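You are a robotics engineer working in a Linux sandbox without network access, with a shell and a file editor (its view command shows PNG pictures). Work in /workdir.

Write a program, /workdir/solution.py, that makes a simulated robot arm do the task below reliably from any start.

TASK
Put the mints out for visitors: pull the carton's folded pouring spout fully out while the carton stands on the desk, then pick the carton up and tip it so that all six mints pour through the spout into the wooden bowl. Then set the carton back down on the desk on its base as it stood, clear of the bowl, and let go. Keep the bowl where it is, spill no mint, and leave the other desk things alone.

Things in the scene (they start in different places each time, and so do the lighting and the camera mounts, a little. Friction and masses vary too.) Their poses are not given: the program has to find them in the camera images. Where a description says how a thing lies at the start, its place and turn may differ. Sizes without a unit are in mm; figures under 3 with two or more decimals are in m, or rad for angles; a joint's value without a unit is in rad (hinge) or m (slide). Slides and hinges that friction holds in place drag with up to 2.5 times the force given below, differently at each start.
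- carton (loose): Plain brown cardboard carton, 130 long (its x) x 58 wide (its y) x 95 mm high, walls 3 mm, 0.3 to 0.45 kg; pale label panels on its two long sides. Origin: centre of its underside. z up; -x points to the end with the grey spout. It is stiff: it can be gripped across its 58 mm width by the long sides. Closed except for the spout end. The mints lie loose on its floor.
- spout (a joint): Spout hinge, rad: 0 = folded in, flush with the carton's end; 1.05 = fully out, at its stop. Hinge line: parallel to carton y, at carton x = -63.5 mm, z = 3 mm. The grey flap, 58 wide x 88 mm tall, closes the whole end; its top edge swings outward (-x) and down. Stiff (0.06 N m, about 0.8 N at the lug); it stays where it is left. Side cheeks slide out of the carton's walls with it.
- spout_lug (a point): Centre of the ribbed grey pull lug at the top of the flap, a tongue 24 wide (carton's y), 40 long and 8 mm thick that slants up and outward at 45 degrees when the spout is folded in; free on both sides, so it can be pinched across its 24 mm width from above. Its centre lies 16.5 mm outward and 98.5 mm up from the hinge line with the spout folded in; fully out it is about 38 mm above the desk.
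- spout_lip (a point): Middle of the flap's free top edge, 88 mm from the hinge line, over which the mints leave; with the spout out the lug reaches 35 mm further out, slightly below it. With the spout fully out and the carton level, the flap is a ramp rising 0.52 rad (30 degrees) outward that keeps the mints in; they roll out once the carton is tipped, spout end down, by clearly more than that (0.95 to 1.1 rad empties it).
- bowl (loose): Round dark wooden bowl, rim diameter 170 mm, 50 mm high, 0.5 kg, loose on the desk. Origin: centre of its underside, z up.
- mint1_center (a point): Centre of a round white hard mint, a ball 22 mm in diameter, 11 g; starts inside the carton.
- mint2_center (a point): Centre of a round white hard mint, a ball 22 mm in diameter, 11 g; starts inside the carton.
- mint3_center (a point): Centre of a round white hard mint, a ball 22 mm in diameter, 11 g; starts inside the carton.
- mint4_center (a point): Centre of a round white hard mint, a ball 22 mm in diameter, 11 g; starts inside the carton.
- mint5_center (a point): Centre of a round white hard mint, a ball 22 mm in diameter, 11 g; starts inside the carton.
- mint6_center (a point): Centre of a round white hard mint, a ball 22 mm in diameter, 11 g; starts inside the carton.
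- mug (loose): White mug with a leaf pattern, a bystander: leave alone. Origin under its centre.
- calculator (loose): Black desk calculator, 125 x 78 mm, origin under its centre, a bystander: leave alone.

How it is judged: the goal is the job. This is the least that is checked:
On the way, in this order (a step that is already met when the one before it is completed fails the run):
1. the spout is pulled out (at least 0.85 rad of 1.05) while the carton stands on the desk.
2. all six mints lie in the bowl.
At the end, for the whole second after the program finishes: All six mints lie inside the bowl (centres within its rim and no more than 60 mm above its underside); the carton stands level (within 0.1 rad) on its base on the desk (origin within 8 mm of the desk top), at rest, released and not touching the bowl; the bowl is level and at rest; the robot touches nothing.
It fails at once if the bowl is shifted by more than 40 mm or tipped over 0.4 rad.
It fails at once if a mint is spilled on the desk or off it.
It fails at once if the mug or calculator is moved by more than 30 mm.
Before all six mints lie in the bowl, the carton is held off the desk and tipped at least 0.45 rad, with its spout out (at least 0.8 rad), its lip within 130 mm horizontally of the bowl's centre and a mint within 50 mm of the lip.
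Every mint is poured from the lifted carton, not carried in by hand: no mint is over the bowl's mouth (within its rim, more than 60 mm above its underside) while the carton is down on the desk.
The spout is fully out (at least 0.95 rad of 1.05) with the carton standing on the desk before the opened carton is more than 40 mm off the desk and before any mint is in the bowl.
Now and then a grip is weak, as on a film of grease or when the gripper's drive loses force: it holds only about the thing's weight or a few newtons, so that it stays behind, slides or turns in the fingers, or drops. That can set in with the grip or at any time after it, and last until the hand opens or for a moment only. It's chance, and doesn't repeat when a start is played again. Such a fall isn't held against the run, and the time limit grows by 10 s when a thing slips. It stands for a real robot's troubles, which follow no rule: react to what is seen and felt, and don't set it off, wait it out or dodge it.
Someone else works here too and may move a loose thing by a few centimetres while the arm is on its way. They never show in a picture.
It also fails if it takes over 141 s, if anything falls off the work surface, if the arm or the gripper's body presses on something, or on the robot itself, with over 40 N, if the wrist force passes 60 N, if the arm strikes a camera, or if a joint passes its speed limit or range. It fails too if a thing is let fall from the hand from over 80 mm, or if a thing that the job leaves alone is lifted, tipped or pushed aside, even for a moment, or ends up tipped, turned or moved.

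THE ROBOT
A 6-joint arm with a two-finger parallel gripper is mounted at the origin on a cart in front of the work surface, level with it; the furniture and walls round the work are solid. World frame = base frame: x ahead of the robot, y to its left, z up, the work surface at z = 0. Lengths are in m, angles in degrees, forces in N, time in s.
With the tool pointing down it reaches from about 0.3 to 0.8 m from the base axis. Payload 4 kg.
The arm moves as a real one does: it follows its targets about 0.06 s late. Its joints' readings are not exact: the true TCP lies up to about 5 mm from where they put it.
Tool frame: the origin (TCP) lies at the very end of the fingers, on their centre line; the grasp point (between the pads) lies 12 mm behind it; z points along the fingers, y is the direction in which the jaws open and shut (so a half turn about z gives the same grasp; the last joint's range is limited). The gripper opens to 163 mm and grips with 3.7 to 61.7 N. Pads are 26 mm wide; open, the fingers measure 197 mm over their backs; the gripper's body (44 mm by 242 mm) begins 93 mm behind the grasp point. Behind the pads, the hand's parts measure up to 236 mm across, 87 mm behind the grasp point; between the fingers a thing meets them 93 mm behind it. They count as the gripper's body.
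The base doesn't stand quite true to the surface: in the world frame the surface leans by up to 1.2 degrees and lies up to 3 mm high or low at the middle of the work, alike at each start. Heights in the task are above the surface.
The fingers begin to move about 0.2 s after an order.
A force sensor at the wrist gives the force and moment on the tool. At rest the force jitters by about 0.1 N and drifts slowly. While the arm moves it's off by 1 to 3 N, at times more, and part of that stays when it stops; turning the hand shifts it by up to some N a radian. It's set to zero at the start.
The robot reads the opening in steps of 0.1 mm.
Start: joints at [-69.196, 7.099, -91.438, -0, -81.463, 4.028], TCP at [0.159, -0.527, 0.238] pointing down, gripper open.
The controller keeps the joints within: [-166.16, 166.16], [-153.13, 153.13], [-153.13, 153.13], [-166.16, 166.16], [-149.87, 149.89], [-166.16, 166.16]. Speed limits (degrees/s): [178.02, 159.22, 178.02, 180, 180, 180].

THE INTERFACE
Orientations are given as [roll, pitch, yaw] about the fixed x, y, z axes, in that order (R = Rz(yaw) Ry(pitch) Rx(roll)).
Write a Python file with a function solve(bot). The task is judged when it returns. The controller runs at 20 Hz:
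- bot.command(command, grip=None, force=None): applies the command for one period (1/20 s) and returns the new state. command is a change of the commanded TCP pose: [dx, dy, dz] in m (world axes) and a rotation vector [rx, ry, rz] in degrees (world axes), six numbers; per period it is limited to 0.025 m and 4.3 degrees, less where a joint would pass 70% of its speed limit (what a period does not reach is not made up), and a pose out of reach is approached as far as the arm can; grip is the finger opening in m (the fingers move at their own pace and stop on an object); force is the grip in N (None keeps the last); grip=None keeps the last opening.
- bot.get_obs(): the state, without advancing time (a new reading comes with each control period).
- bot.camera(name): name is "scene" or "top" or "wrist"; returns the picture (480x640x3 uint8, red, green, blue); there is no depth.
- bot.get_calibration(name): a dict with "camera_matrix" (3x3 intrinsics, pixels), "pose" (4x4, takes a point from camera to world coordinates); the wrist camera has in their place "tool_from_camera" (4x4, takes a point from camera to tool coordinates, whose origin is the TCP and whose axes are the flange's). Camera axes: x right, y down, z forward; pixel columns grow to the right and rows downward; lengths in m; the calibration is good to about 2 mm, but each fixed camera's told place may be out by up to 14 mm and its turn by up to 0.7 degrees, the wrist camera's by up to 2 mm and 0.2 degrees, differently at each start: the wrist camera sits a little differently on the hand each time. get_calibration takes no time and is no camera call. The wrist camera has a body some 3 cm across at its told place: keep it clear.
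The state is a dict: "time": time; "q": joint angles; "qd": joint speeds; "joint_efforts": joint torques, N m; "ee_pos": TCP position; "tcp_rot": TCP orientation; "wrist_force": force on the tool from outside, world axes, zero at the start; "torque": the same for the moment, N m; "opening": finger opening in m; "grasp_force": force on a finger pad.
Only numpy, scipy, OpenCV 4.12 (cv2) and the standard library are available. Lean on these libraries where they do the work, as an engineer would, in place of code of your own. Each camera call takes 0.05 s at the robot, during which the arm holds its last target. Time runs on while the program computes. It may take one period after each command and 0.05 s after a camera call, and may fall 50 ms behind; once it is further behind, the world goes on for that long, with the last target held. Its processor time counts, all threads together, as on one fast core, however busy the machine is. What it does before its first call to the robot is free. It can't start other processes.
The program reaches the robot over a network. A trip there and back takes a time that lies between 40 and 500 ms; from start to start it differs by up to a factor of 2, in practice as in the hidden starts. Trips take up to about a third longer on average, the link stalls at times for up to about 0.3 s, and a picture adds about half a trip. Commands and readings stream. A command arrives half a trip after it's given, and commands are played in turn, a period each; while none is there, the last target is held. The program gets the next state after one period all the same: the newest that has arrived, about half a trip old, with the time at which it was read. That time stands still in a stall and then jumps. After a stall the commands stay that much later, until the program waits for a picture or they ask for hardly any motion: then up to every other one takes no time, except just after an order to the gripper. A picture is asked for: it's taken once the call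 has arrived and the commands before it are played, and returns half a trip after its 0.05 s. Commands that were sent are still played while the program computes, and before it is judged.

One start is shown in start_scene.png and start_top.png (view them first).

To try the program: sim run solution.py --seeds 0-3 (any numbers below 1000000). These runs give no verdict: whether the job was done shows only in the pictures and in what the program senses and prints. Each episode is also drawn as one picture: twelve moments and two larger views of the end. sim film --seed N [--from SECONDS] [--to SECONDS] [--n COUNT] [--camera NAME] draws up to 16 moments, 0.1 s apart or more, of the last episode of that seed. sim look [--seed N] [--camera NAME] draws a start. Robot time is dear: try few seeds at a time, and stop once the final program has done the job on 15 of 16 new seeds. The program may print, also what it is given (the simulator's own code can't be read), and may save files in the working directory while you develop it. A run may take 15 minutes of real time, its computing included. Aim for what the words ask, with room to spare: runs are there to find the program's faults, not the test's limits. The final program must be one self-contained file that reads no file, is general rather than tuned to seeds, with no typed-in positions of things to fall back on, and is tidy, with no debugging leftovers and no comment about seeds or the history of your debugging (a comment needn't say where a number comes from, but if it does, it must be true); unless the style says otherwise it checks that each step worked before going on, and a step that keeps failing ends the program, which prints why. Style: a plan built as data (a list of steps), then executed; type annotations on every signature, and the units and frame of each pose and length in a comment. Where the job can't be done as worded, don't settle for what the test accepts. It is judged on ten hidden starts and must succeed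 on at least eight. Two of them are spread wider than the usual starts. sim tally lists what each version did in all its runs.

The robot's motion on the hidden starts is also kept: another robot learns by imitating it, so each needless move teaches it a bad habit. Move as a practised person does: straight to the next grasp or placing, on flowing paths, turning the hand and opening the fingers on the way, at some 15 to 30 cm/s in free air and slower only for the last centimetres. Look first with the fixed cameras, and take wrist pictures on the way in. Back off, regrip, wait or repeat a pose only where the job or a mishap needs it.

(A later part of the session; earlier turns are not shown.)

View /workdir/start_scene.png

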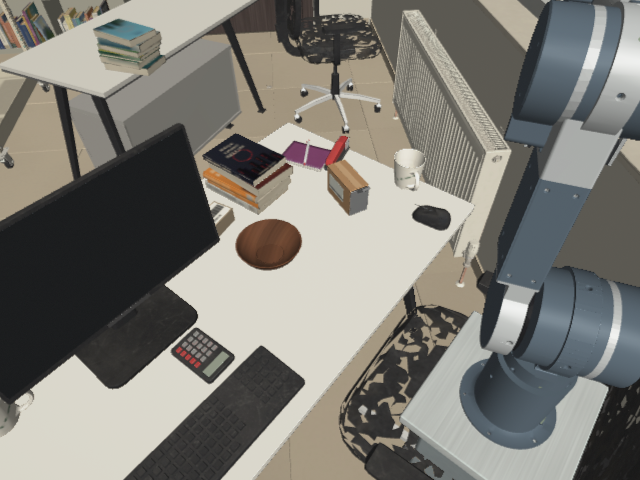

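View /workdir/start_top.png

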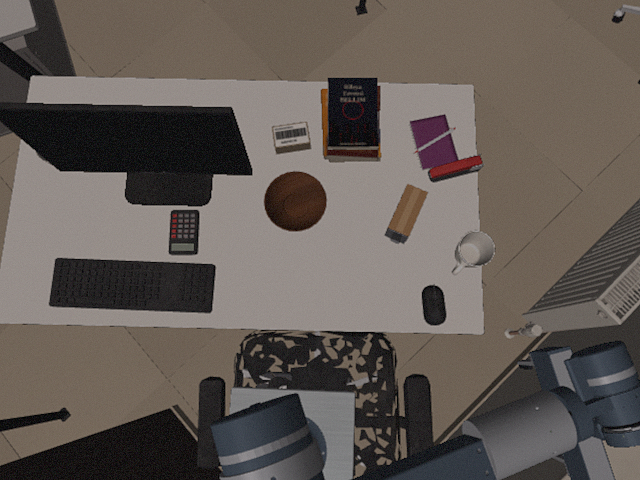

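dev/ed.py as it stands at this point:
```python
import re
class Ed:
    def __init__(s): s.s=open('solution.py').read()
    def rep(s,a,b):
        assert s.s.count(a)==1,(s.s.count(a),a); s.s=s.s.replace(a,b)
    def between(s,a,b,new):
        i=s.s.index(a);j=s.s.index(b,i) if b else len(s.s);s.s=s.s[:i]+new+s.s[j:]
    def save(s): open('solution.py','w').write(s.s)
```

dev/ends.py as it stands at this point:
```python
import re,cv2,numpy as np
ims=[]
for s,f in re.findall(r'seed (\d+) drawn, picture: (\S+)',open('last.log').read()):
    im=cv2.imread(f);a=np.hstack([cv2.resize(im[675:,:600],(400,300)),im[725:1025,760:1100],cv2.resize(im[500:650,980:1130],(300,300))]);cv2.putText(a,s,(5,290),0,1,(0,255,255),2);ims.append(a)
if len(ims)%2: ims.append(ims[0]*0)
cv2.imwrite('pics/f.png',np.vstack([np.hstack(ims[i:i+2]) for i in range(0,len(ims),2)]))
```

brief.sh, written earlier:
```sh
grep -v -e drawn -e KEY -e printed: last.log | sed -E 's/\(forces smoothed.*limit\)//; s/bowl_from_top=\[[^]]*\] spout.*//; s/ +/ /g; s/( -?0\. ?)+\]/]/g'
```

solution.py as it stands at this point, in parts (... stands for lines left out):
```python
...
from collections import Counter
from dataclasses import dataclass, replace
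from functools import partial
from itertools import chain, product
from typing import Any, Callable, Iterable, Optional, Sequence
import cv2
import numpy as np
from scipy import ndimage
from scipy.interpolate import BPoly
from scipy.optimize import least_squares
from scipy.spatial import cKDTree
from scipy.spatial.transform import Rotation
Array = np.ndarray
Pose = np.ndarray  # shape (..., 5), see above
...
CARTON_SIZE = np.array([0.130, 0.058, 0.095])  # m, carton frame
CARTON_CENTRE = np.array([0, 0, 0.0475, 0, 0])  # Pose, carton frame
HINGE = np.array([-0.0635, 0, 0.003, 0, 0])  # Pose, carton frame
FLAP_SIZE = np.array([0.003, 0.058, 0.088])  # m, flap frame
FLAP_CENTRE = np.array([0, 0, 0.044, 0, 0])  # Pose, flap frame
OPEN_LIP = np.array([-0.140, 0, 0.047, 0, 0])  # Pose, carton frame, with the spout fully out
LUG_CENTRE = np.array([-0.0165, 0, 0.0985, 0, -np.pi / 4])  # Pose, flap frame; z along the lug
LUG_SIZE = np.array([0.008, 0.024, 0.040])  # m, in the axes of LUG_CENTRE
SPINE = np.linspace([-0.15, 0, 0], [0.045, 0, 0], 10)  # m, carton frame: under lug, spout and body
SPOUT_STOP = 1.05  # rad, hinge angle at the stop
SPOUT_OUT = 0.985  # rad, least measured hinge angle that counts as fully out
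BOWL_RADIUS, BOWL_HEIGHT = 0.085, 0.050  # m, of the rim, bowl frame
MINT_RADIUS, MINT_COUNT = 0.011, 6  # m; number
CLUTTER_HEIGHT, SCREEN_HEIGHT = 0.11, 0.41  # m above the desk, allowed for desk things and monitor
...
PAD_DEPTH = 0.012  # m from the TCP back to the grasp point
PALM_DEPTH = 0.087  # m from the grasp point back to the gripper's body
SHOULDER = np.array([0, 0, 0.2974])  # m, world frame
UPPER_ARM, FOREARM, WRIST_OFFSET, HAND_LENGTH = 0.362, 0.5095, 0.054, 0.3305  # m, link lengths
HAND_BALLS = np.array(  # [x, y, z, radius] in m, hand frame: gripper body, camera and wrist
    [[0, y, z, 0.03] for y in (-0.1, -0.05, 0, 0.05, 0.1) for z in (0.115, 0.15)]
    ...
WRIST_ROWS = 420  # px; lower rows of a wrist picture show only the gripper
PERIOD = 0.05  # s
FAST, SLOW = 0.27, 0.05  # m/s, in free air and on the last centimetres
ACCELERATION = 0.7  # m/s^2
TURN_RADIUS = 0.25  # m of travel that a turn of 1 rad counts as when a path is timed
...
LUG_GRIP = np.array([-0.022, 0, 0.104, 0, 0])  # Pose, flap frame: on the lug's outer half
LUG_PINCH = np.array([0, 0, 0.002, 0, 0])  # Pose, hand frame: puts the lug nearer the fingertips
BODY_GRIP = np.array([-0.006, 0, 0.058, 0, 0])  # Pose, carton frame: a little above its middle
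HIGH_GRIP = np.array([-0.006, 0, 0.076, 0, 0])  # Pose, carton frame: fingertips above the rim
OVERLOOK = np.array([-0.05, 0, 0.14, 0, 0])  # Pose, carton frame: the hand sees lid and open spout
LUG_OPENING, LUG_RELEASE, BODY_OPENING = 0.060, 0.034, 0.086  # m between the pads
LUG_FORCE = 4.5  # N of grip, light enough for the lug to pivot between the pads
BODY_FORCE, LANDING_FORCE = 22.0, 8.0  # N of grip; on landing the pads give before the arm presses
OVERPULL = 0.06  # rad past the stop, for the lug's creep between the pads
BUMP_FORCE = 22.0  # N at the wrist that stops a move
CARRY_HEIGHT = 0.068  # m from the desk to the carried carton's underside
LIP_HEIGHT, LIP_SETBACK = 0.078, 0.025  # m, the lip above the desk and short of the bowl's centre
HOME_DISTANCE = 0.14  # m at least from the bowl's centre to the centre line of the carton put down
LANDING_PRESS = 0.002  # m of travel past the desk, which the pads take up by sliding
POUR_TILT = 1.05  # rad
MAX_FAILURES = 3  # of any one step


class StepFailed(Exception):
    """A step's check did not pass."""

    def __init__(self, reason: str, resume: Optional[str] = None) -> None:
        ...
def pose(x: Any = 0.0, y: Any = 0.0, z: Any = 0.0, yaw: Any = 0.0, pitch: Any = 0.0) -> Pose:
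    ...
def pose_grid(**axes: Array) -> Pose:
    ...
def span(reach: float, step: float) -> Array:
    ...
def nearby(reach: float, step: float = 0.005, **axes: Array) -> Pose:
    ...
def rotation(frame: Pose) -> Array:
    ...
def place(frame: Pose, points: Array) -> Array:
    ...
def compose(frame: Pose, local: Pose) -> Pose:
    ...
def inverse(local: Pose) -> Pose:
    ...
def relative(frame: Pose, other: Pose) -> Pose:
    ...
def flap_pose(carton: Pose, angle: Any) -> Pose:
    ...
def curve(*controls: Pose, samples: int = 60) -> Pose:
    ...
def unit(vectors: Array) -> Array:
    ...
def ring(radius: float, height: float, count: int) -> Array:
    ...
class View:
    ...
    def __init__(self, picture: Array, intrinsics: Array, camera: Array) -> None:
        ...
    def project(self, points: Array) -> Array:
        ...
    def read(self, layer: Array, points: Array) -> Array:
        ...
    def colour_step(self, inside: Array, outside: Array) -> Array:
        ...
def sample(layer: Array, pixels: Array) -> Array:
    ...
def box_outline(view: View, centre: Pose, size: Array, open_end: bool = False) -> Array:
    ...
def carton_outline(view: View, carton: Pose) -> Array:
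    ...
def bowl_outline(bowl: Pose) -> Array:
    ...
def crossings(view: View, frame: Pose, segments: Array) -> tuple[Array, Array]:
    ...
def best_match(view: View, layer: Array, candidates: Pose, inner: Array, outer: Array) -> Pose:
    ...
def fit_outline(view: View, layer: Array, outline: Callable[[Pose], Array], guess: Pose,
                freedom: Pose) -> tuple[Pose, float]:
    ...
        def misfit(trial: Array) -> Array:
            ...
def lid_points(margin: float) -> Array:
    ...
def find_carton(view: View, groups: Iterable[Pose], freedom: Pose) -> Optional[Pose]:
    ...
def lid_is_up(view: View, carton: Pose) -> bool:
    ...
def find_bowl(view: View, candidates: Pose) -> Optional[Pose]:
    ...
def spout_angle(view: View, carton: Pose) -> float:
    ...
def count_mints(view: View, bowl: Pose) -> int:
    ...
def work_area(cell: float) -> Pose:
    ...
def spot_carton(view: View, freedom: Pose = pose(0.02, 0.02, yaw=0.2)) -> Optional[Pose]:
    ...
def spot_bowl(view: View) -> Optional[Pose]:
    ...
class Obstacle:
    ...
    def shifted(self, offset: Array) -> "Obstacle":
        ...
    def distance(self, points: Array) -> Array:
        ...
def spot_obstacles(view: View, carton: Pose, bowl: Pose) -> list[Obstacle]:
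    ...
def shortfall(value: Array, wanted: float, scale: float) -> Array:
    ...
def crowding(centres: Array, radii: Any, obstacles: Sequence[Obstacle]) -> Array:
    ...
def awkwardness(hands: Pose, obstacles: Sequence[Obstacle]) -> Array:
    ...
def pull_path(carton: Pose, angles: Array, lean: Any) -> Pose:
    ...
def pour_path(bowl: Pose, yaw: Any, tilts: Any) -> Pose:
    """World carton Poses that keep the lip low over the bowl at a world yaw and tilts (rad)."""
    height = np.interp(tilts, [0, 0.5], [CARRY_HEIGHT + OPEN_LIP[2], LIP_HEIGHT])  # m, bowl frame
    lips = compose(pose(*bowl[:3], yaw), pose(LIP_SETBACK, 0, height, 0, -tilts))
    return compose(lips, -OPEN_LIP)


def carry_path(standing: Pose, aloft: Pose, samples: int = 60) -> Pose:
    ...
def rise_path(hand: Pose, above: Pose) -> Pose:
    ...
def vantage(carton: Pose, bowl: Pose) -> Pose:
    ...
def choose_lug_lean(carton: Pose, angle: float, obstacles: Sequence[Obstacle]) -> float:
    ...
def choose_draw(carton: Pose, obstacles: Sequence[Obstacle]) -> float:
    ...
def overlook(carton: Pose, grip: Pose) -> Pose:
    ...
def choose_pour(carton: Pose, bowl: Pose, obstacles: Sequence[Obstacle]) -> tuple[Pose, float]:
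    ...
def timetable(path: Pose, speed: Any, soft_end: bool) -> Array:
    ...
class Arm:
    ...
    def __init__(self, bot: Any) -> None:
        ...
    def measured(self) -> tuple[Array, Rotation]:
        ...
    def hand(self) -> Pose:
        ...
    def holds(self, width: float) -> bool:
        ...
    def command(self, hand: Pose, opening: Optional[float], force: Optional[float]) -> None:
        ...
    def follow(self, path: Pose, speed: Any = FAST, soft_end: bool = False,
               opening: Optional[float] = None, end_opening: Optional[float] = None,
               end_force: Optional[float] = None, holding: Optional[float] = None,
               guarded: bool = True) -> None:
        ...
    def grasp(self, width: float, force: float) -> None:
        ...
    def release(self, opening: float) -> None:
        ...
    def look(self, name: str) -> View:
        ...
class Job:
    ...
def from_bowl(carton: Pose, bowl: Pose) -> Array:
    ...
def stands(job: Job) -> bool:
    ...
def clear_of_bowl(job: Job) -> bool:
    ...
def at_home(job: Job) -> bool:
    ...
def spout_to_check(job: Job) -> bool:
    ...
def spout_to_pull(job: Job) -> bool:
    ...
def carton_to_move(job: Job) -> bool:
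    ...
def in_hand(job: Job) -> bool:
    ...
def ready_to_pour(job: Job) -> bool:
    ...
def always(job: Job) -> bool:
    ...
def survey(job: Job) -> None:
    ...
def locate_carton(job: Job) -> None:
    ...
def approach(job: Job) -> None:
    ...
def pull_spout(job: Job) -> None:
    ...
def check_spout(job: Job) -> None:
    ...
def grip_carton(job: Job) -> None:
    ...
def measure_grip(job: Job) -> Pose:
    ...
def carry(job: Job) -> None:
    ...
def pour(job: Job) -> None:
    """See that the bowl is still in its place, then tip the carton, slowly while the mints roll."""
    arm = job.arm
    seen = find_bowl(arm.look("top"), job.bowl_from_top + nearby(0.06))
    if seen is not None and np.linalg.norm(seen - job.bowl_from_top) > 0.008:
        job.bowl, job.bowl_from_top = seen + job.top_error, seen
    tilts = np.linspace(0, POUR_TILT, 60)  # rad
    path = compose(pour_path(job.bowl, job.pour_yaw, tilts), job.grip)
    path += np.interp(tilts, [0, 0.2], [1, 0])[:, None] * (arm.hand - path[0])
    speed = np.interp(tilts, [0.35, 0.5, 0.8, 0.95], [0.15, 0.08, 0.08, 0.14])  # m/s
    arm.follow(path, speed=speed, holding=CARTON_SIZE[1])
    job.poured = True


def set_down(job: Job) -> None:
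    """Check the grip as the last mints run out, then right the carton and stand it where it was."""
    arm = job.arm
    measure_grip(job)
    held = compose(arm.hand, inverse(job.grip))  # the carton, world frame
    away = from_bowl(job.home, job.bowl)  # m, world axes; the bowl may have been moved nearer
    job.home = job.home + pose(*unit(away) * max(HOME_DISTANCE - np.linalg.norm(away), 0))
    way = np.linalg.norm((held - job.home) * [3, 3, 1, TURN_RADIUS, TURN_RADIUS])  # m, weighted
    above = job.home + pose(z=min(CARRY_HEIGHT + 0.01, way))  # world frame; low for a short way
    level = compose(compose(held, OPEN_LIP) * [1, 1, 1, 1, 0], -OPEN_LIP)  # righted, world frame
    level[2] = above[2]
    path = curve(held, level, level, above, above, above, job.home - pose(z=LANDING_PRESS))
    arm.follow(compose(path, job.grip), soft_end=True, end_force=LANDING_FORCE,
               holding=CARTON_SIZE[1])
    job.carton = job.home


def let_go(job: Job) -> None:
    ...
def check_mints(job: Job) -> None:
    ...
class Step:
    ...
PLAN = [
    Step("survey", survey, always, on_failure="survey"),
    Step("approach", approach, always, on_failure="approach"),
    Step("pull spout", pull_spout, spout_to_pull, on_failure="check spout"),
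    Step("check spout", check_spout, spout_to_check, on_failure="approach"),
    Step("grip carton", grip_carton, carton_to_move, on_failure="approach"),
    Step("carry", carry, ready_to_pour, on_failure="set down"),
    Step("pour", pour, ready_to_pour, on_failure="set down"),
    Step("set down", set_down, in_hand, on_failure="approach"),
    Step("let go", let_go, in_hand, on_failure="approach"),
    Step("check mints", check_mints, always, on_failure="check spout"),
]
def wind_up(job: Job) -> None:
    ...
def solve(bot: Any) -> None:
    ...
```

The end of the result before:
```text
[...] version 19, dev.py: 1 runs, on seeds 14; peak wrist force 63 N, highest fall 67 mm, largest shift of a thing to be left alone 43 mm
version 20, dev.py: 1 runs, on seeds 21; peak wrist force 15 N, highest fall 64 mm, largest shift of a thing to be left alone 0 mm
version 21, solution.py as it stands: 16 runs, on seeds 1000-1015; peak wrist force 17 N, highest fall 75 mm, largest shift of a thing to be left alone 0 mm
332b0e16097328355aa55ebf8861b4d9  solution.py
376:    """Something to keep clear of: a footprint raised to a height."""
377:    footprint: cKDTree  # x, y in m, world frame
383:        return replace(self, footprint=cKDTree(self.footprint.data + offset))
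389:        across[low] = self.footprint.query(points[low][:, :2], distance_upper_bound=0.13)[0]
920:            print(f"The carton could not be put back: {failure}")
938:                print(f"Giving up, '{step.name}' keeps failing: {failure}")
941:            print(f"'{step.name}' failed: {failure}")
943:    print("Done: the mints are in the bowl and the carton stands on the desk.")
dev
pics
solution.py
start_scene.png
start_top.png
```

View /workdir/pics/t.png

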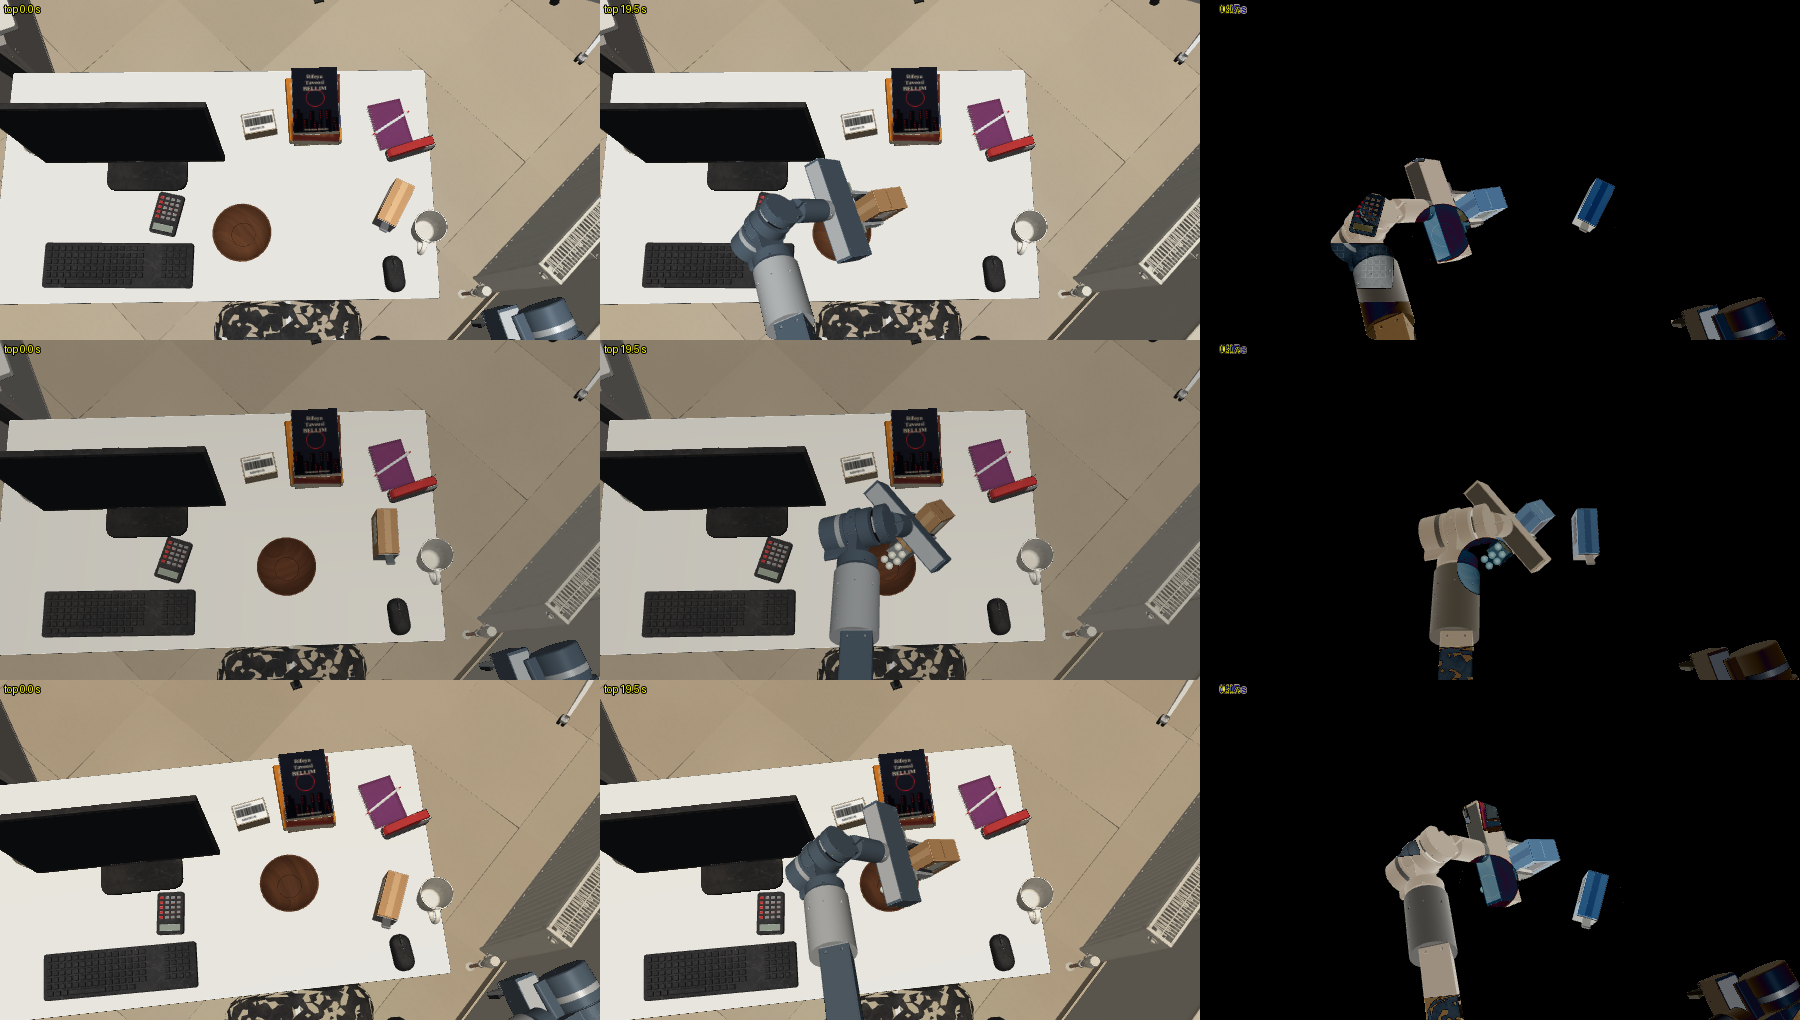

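```bash
cd /workdir; PYTHONPATH=dev python3 -B - <<'E'
from ed import Ed
e=Ed()
e.between("LIP_HEIGHT, LIP_SETBACK","HOME_DISTANCE",'''LIP_SETBACK = 0.025  # m that the pouring lip stays short of the bowl's centre
LIP_HEIGHTS = np.array(  # [tilt in rad, z in m in the bowl frame]: lowest while the mints run out
    [[0, CARRY_HEIGHT + OPEN_LIP[2]], [0.45, 0.078], [0.6, 0.064], [0.8, 0.066], [1.05, 0.075]])
''')
e.rep("np.interp(tilts, [0, 0.5], [CARRY_HEIGHT + OPEN_LIP[2], LIP_HEIGHT])","np.interp(tilts, *LIP_HEIGHTS.T)")
e.rep("[0.15, 0.08, 0.08, 0.14]","[0.15, 0.06, 0.06, 0.14]")
e.save()
E
sim run solution.py --seeds 11,12,14,1000 > last.log 2>&1; sh dev/brief.sh; sim tally | tail -1; sim film --seed 1000 --from 18.3 --to 20.8 --n 4 --camera scene; cp $(ls -t pics/part*|head -1) pics/t.png
```

View /workdir/pics/t.png

```text
seed 11: ran (29.32 s, 0.47 s of it while the program computed)
 peaks : {'wrist_N': 5.68, 'joint_speed': 0.46}
 Done: the mints are in the bowl and the carton stands on the desk.
seed 12: ran (28.27 s, 0.53 s of it while the program computed)
 peaks : {'wrist_N': 14.45, 'joint_speed': 0.44}
 Done: the mints are in the bowl and the carton stands on the desk.
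seed 14: ran (31.27 s, 0.53 s of it while the program computed)
 peaks : {'wrist_N': 15.71, 'joint_speed': 0.42}
 Done: the mints are in the bowl and the carton stands on the desk.
seed 1000: ran (28.78 s, 0.49 s of it while the program computed)
 peaks : {'wrist_N': 16.47, 'joint_speed': 0.42}
 Done: the mints are in the bowl and the carton stands on the desk.
4 run
version 22, solution.py as it stands: 4 runs, on seeds 11-12,14,1000; peak wrist force 16 N, highest fall 76 mm, largest shift of a thing to be left alone 0 mm
picture: /workdir/pics/part_7_1000.png
```

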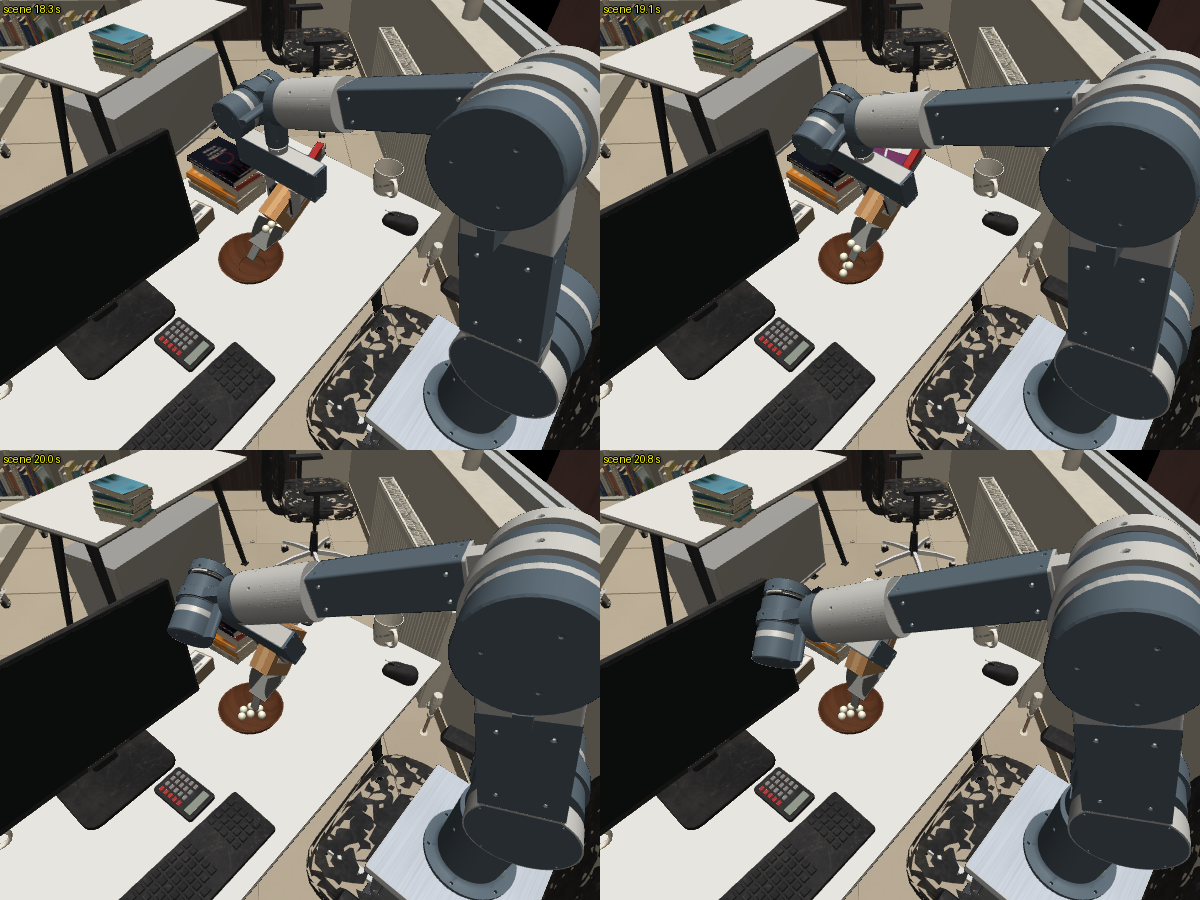

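```bash
cd /workdir; a=$(sim film --seed 11 --from 19.2 --to 21.45 --n 16 --camera scene|cut -d' ' -f2); b=$(sim film --seed 12 --from 18.2 --to 20.45 --n 16 --camera scene|cut -d' ' -f2); c=$(sim film --seed 14 --from 19.8 --to 22.05 --n 16 --camera scene|cut -d' ' -f2); python3 - $a $b $c <<'E'
import sys,cv2,numpy as np
R=[]
for f in sys.argv[1:]:
    im=cv2.imread(f);T=[cv2.resize(im[225*i+80:225*i+140,300*j+92:300*j+152],None,fx=4,fy=4,interpolation=cv2.INTER_CUBIC) for i in range(4) for j in range(4)]
    R+=[np.hstack(T[:8]),np.hstack(T[8:])]
cv2.imwrite('pics/t.png',np.vstack(R))
E
```

View /workdir/pics/t.png

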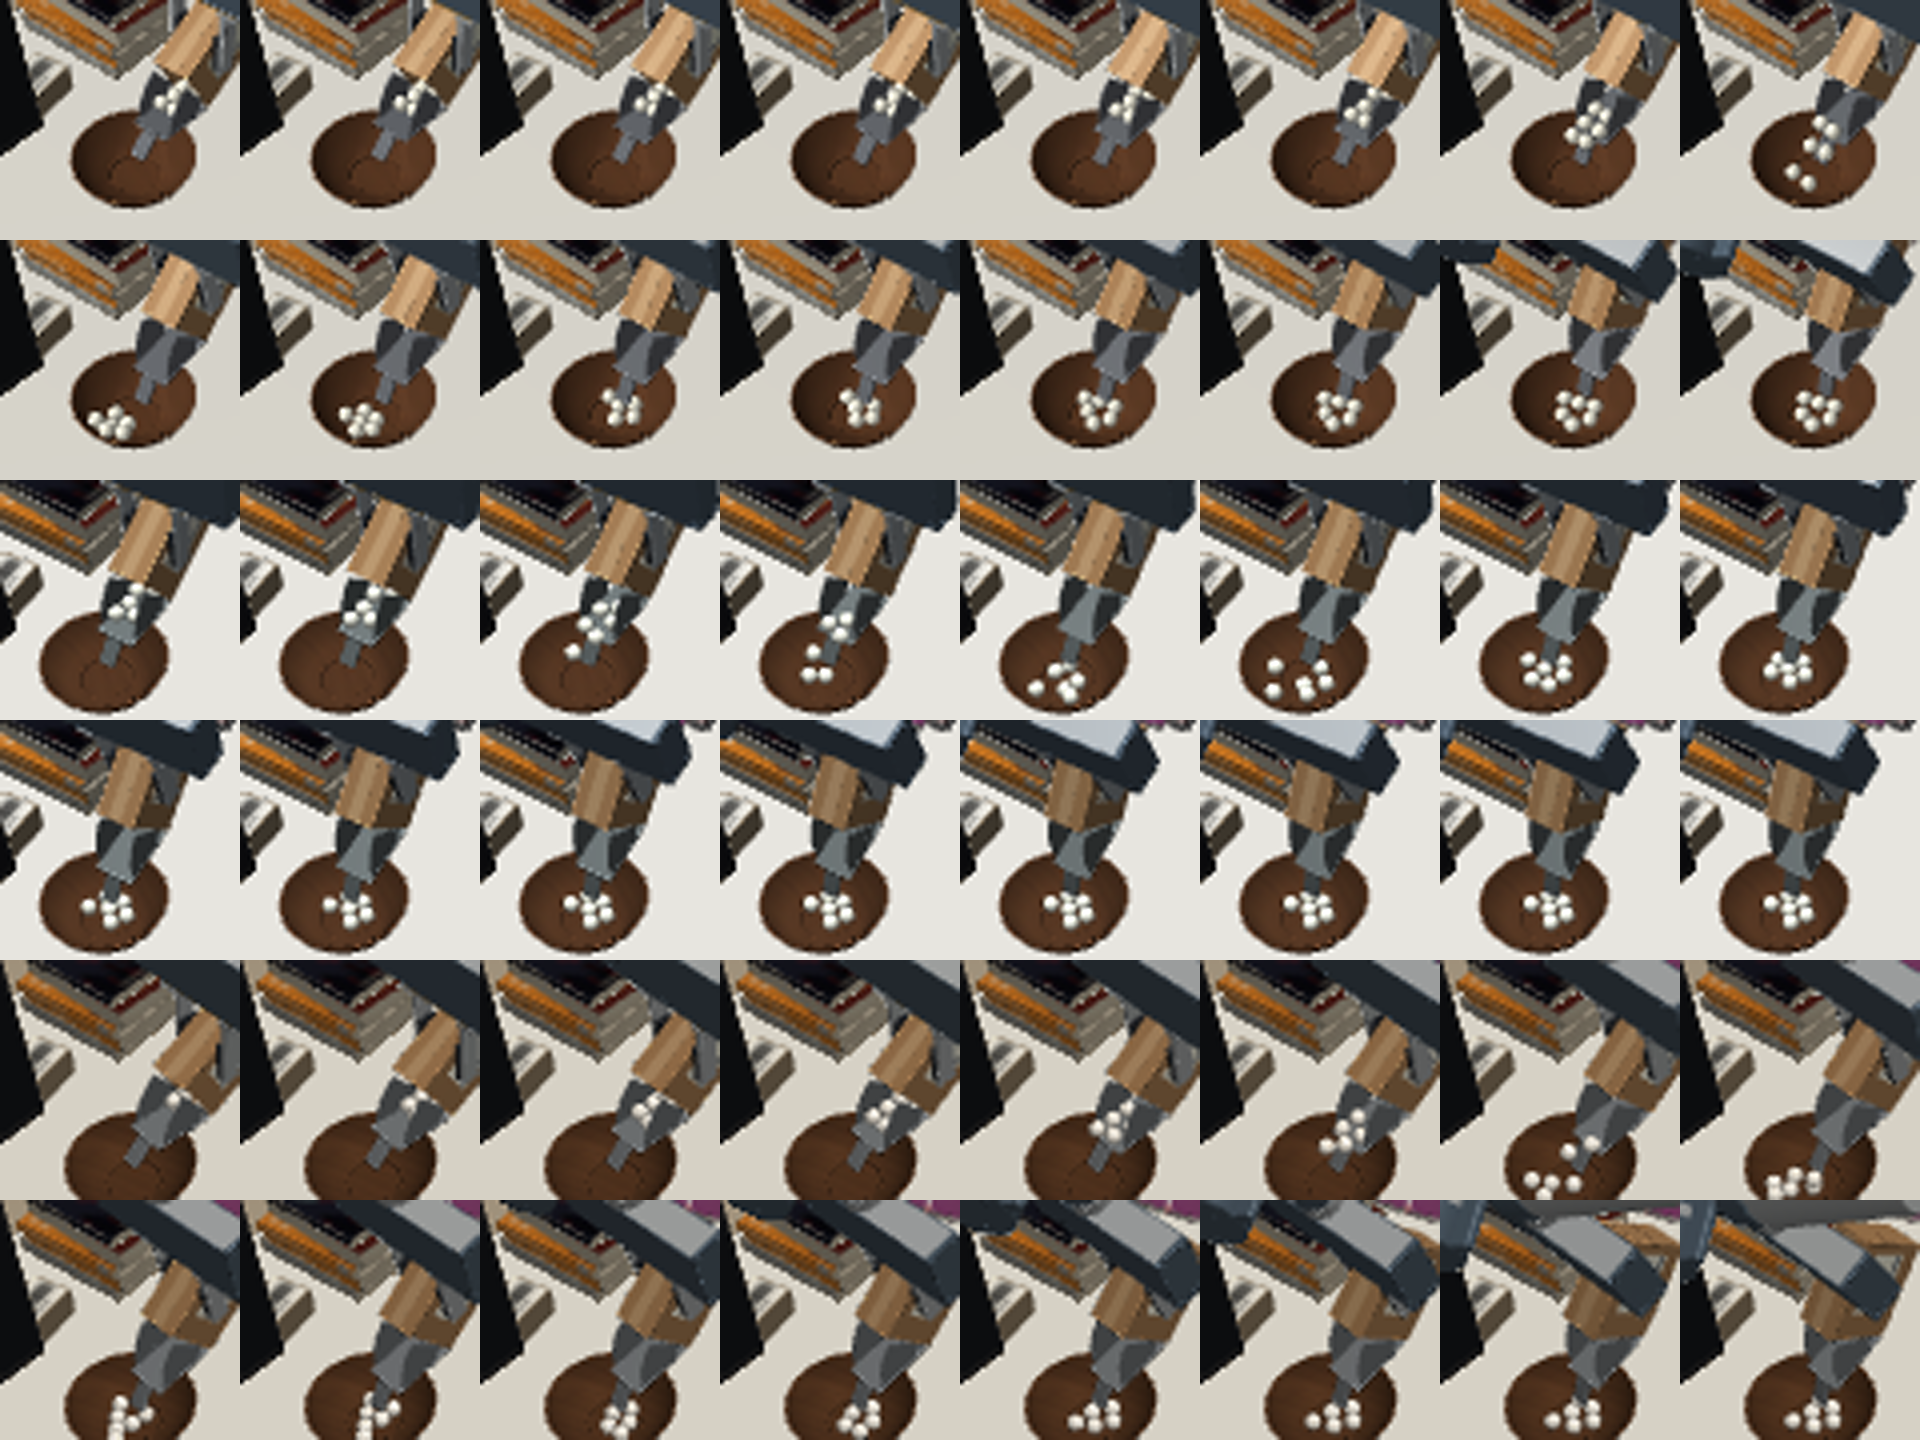

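```bash
cd /workdir; sed -i 's/^POUR_TILT = 1.05  # rad$/POUR_TILT = 1.05  # rad from level, spout end down/' solution.py; rm -f final.log; for s in 2000 2001 2002 2003; do sim run solution.py --seeds $s > last.log 2>&1; cat last.log >> final.log; sh dev/brief.sh | head -n -1; sim tally | tail -1 | cut -d';' -f2; done
```

```text
seed 2000: ran (28.25 s, 0.47 s of it while the program computed)
 peaks : {'wrist_N': 13.65, 'joint_speed': 0.43}
 Done: the mints are in the bowl and the carton stands on the desk.
 peak wrist force 14 N, highest fall 67 mm, largest shift of a thing to be left alone 0 mm
seed 2001: ran (32.28 s, 0.48 s of it while the program computed)
 peaks : {'wrist_N': 16.45, 'joint_speed': 0.35}
 Done: the mints are in the bowl and the carton stands on the desk.
 peak wrist force 16 N, highest fall 67 mm, largest shift of a thing to be left alone 0 mm
seed 2002: ran (30.81 s, 0.52 s of it while the program computed)
 peaks : {'wrist_N': 16.96, 'joint_speed': 0.57}
 Done: the mints are in the bowl and the carton stands on the desk.
 peak wrist force 17 N, highest fall 67 mm, largest shift of a thing to be left alone 0 mm
seed 2003: ran (28.52 s, 0.54 s of it while the program computed)
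 peaks : {'wrist_N': 12.82, 'joint_speed': 0.46}
 Done: the mints are in the bowl and the carton stands on the desk.
 peak wrist force 17 N, highest fall 67 mm, largest shift of a thing to be left alone 0 mm
```

```bash
cd /workdir; sed -e 's/^POUR_TILT = 1.05/POUR_TILT = 0.30/' -e '/Step("check mints"/d' solution.py > nopour.py; sim run nopour.py --seeds 2000 | head -2; sim tally | tail -1; mv nopour.py dev/
```

```text
seed 2000: ran (24.49 s, 0.51 s of it while the program computed)
  peaks (forces smoothed over 0.04 s; joint_speed as a share of its limit): {'wrist_N': 13.16, 'joint_speed': 0.39}
version 24, nopour.py: 1 runs, on seeds 2000; peak wrist force 13 N, highest fall 5 mm, largest shift of a thing to be left alone 0 mm
```

```bash
cd /workdir; for r in 2004-2009 2010-2015; do sim run solution.py --seeds $r > last.log 2>&1; cat last.log >> final.log; sh dev/brief.sh; sim tally | grep "as it stands"; done; cp final.log last.log; python3 dev/ends.py; python3 -c "
import cv2;im=cv2.imread('pics/f.png');cv2.imwrite('pics/f.png',im[:1200]);cv2.imwrite('pics/t.png',im[1200:])"; mv *.log dev/; ls
```

View /workdir/pics/f.png

View /workdir/pics/t.png

```text
seed 2004: ran (29.42 s, 0.57 s of it while the program computed)
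 peaks : {'wrist_N': 16.97, 'joint_speed': 0.41}
 Done: the mints are in the bowl and the carton stands on the desk.
seed 2005: ran (31.17 s, 0.49 s of it while the program computed)
 peaks : {'wrist_N': 18.41, 'joint_speed': 0.45}
 Done: the mints are in the bowl and the carton stands on the desk.
seed 2006: ran (30.01 s, 0.48 s of it while the program computed)
 peaks : {'wrist_N': 14.28, 'joint_speed': 0.45}
 Done: the mints are in the bowl and the carton stands on the desk.
seed 2007: ran (29.53 s, 0.54 s of it while the program computed)
 peaks : {'wrist_N': 15.46, 'joint_speed': 0.45}
 Done: the mints are in the bowl and the carton stands on the desk.
seed 2008: ran (30.4 s, 0.53 s of it while the program computed)
 peaks : {'wrist_N': 15.28, 'joint_speed': 0.47}
 Done: the mints are in the bowl and the carton stands on the desk.
seed 2009: ran (29.09 s, 0.47 s of it while the program computed)
 peaks : {'wrist_N': 15.18, 'joint_speed': 0.51}
 Done: the mints are in the bowl and the carton stands on the desk.
6 run
version 23, solution.py as it stands: 10 runs, on seeds 2000-2009; peak wrist force 18 N, highest fall 79 mm, largest shift of a thing to be left alone 0 mm
seed 2010: ran (31.57 s, 0.54 s of it while the program computed)
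 peaks : {'wrist_N': 15.56, 'joint_speed': 0.44}
 Done: the mints are in the bowl and the carton stands on the desk.
seed 2011: ran (27.52 s, 0.57 s of it while the program computed)
 peaks : {'wrist_N': 15.33, 'joint_speed': 0.43}
 Done: the mints are in the bowl and the carton stands on the desk.
seed 2012: ran (32.09 s, 0.53 s of it while the program computed)
 peaks : {'wrist_N': 14.89, 'joint_speed': 0.48}
 Done: the mints are in the bowl and the carton stands on the desk.
seed 2013: ran (28.92 s, 0.5 s of it while the program computed)
 peaks : {'wrist_N': 13.42, 'joint_speed': 0.47}
 Done: the mints are in the bowl and the carton stands on the desk.
seed 2014: ran (27.92 s, 0.48 s of it while the program computed)
 peaks : {'wrist_N': 14.83, 'joint_speed': 0.52}
 Done: the mints are in the bowl and the carton stands on the desk.
seed 2015: ran (29.42 s, 0.47 s of it while the program computed)
 peaks : {'wrist_N': 15.65, 'joint_speed': 0.46}
 Done: the mints are in the bowl and the carton stands on the desk.
6 run
version 23, solution.py as it stands: 16 runs, on seeds 2000-2015; peak wrist force 18 N, highest fall 79 mm, largest shift of a thing to be left alone 0 mm
dev
pics
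solution.py
start_scene.png
start_top.png
```

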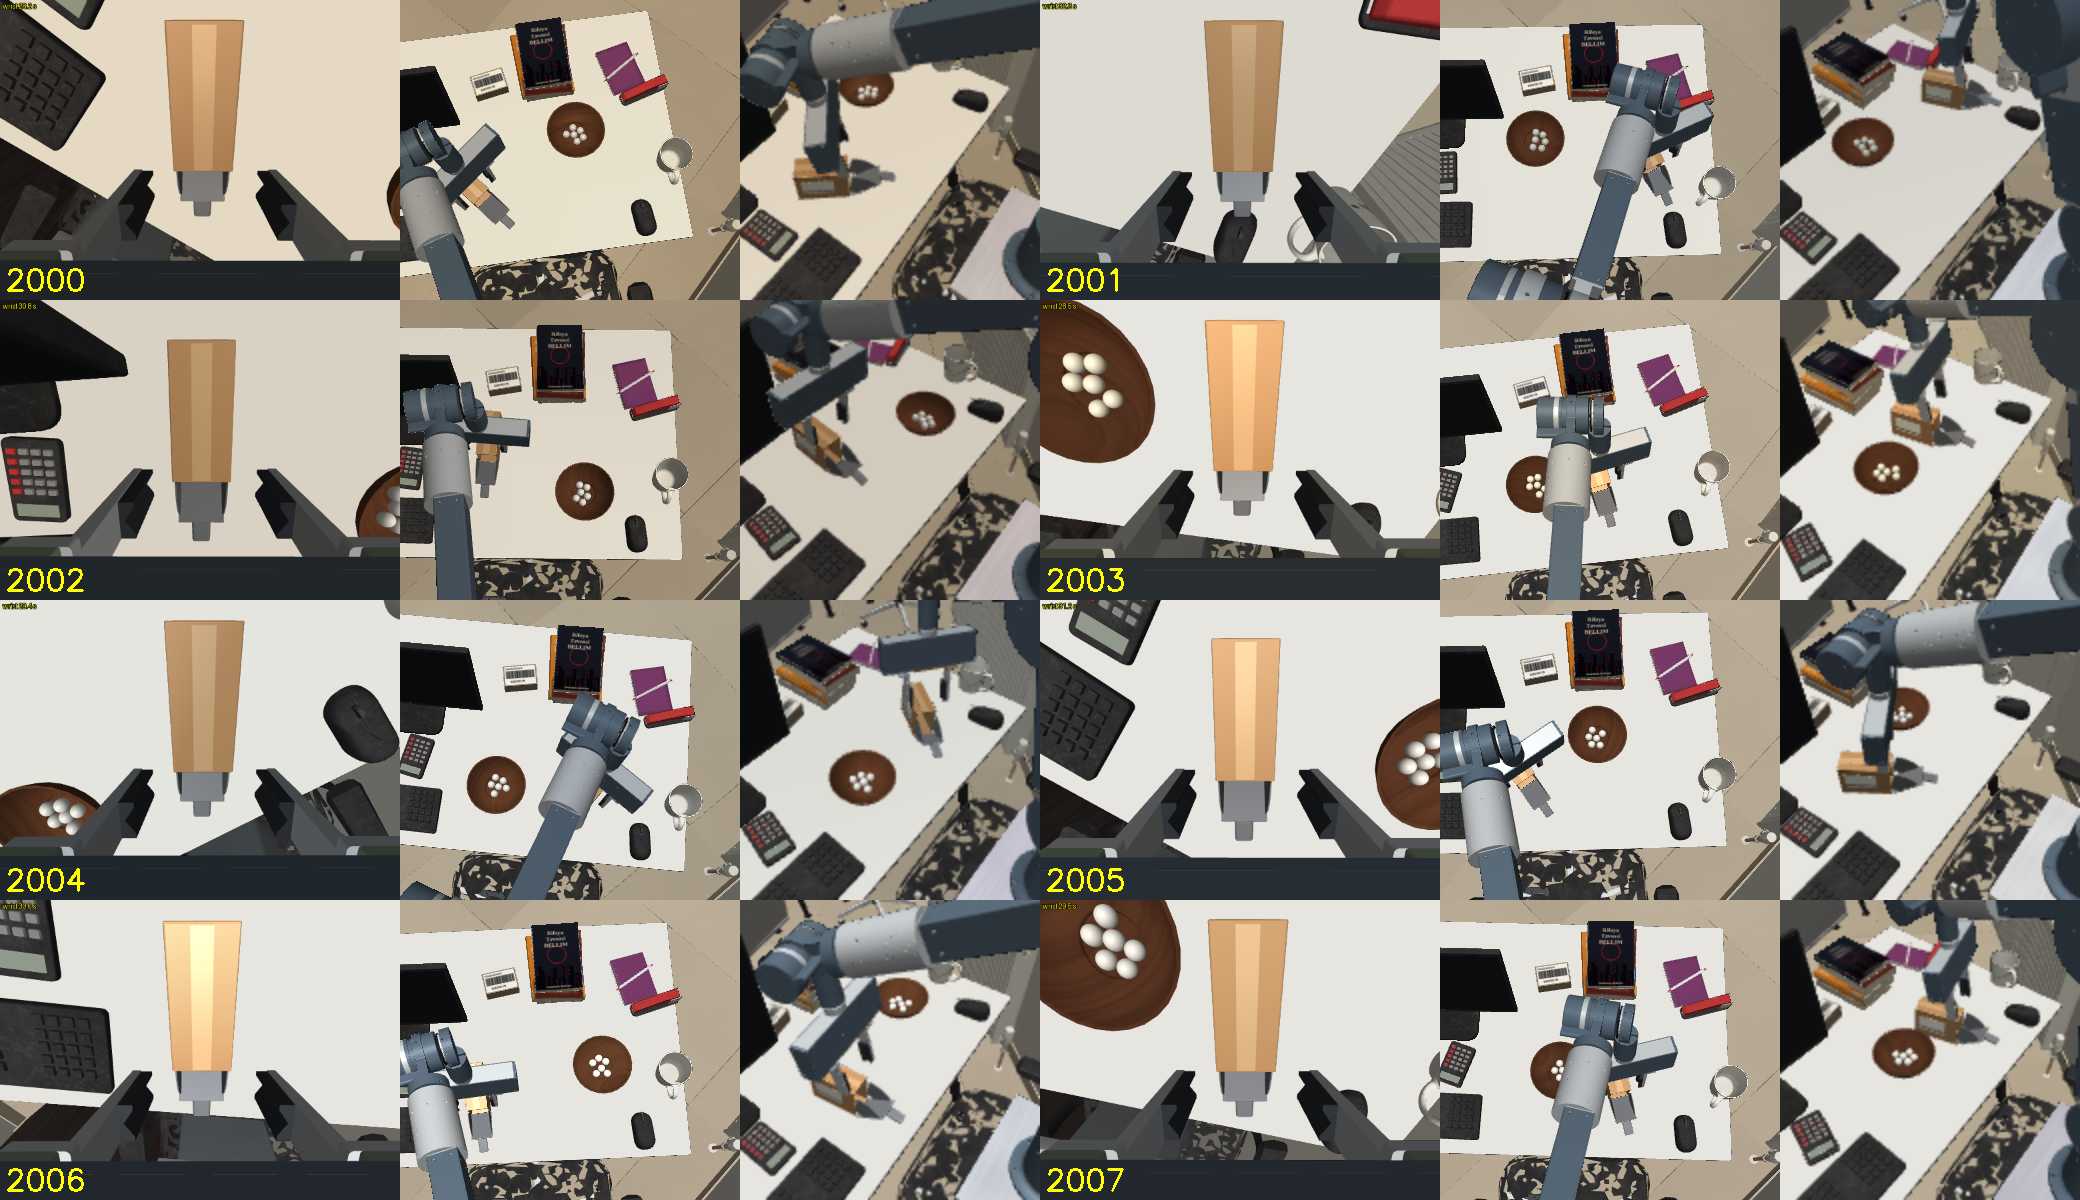

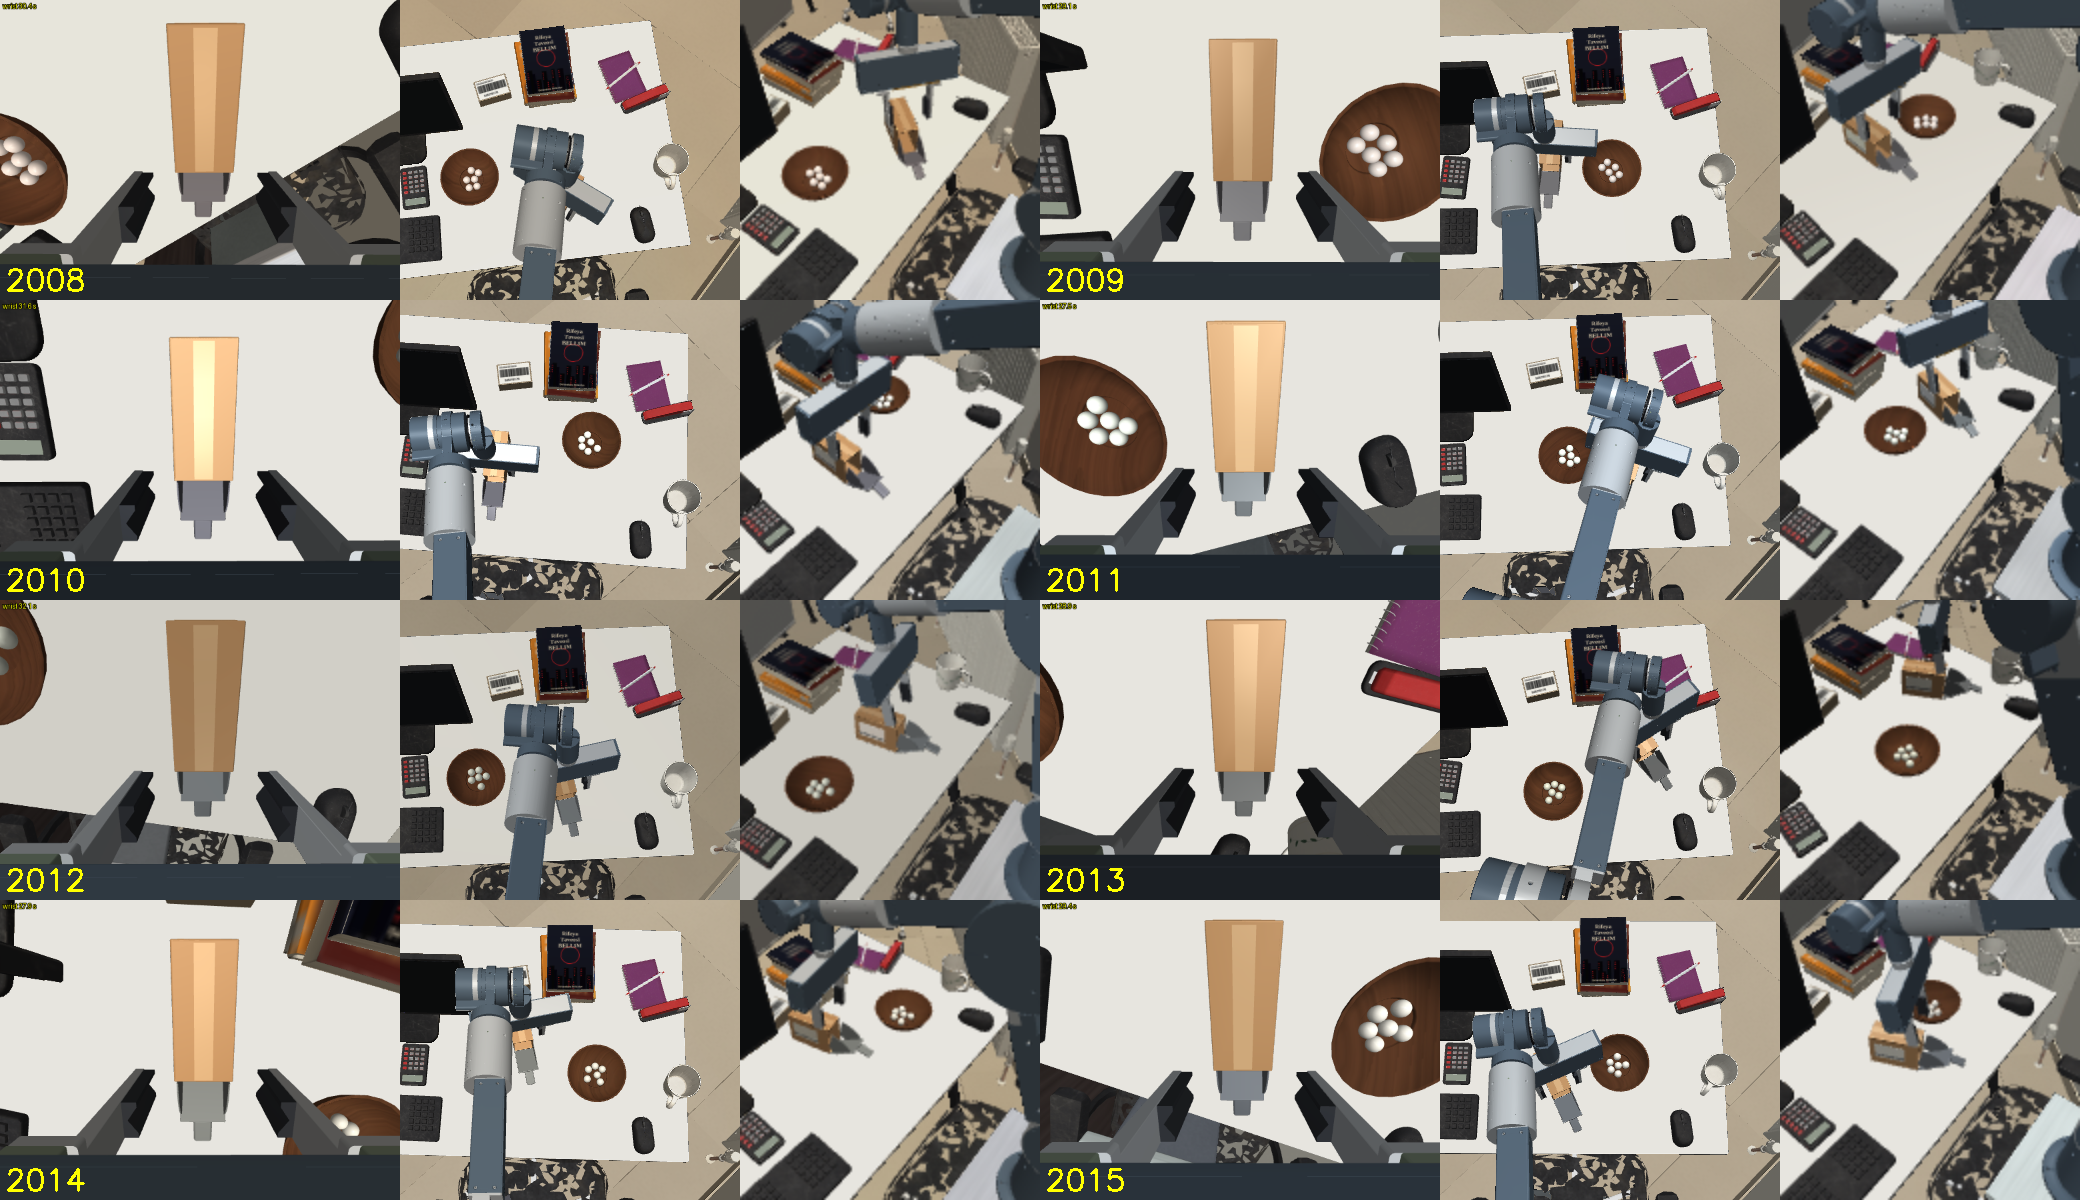

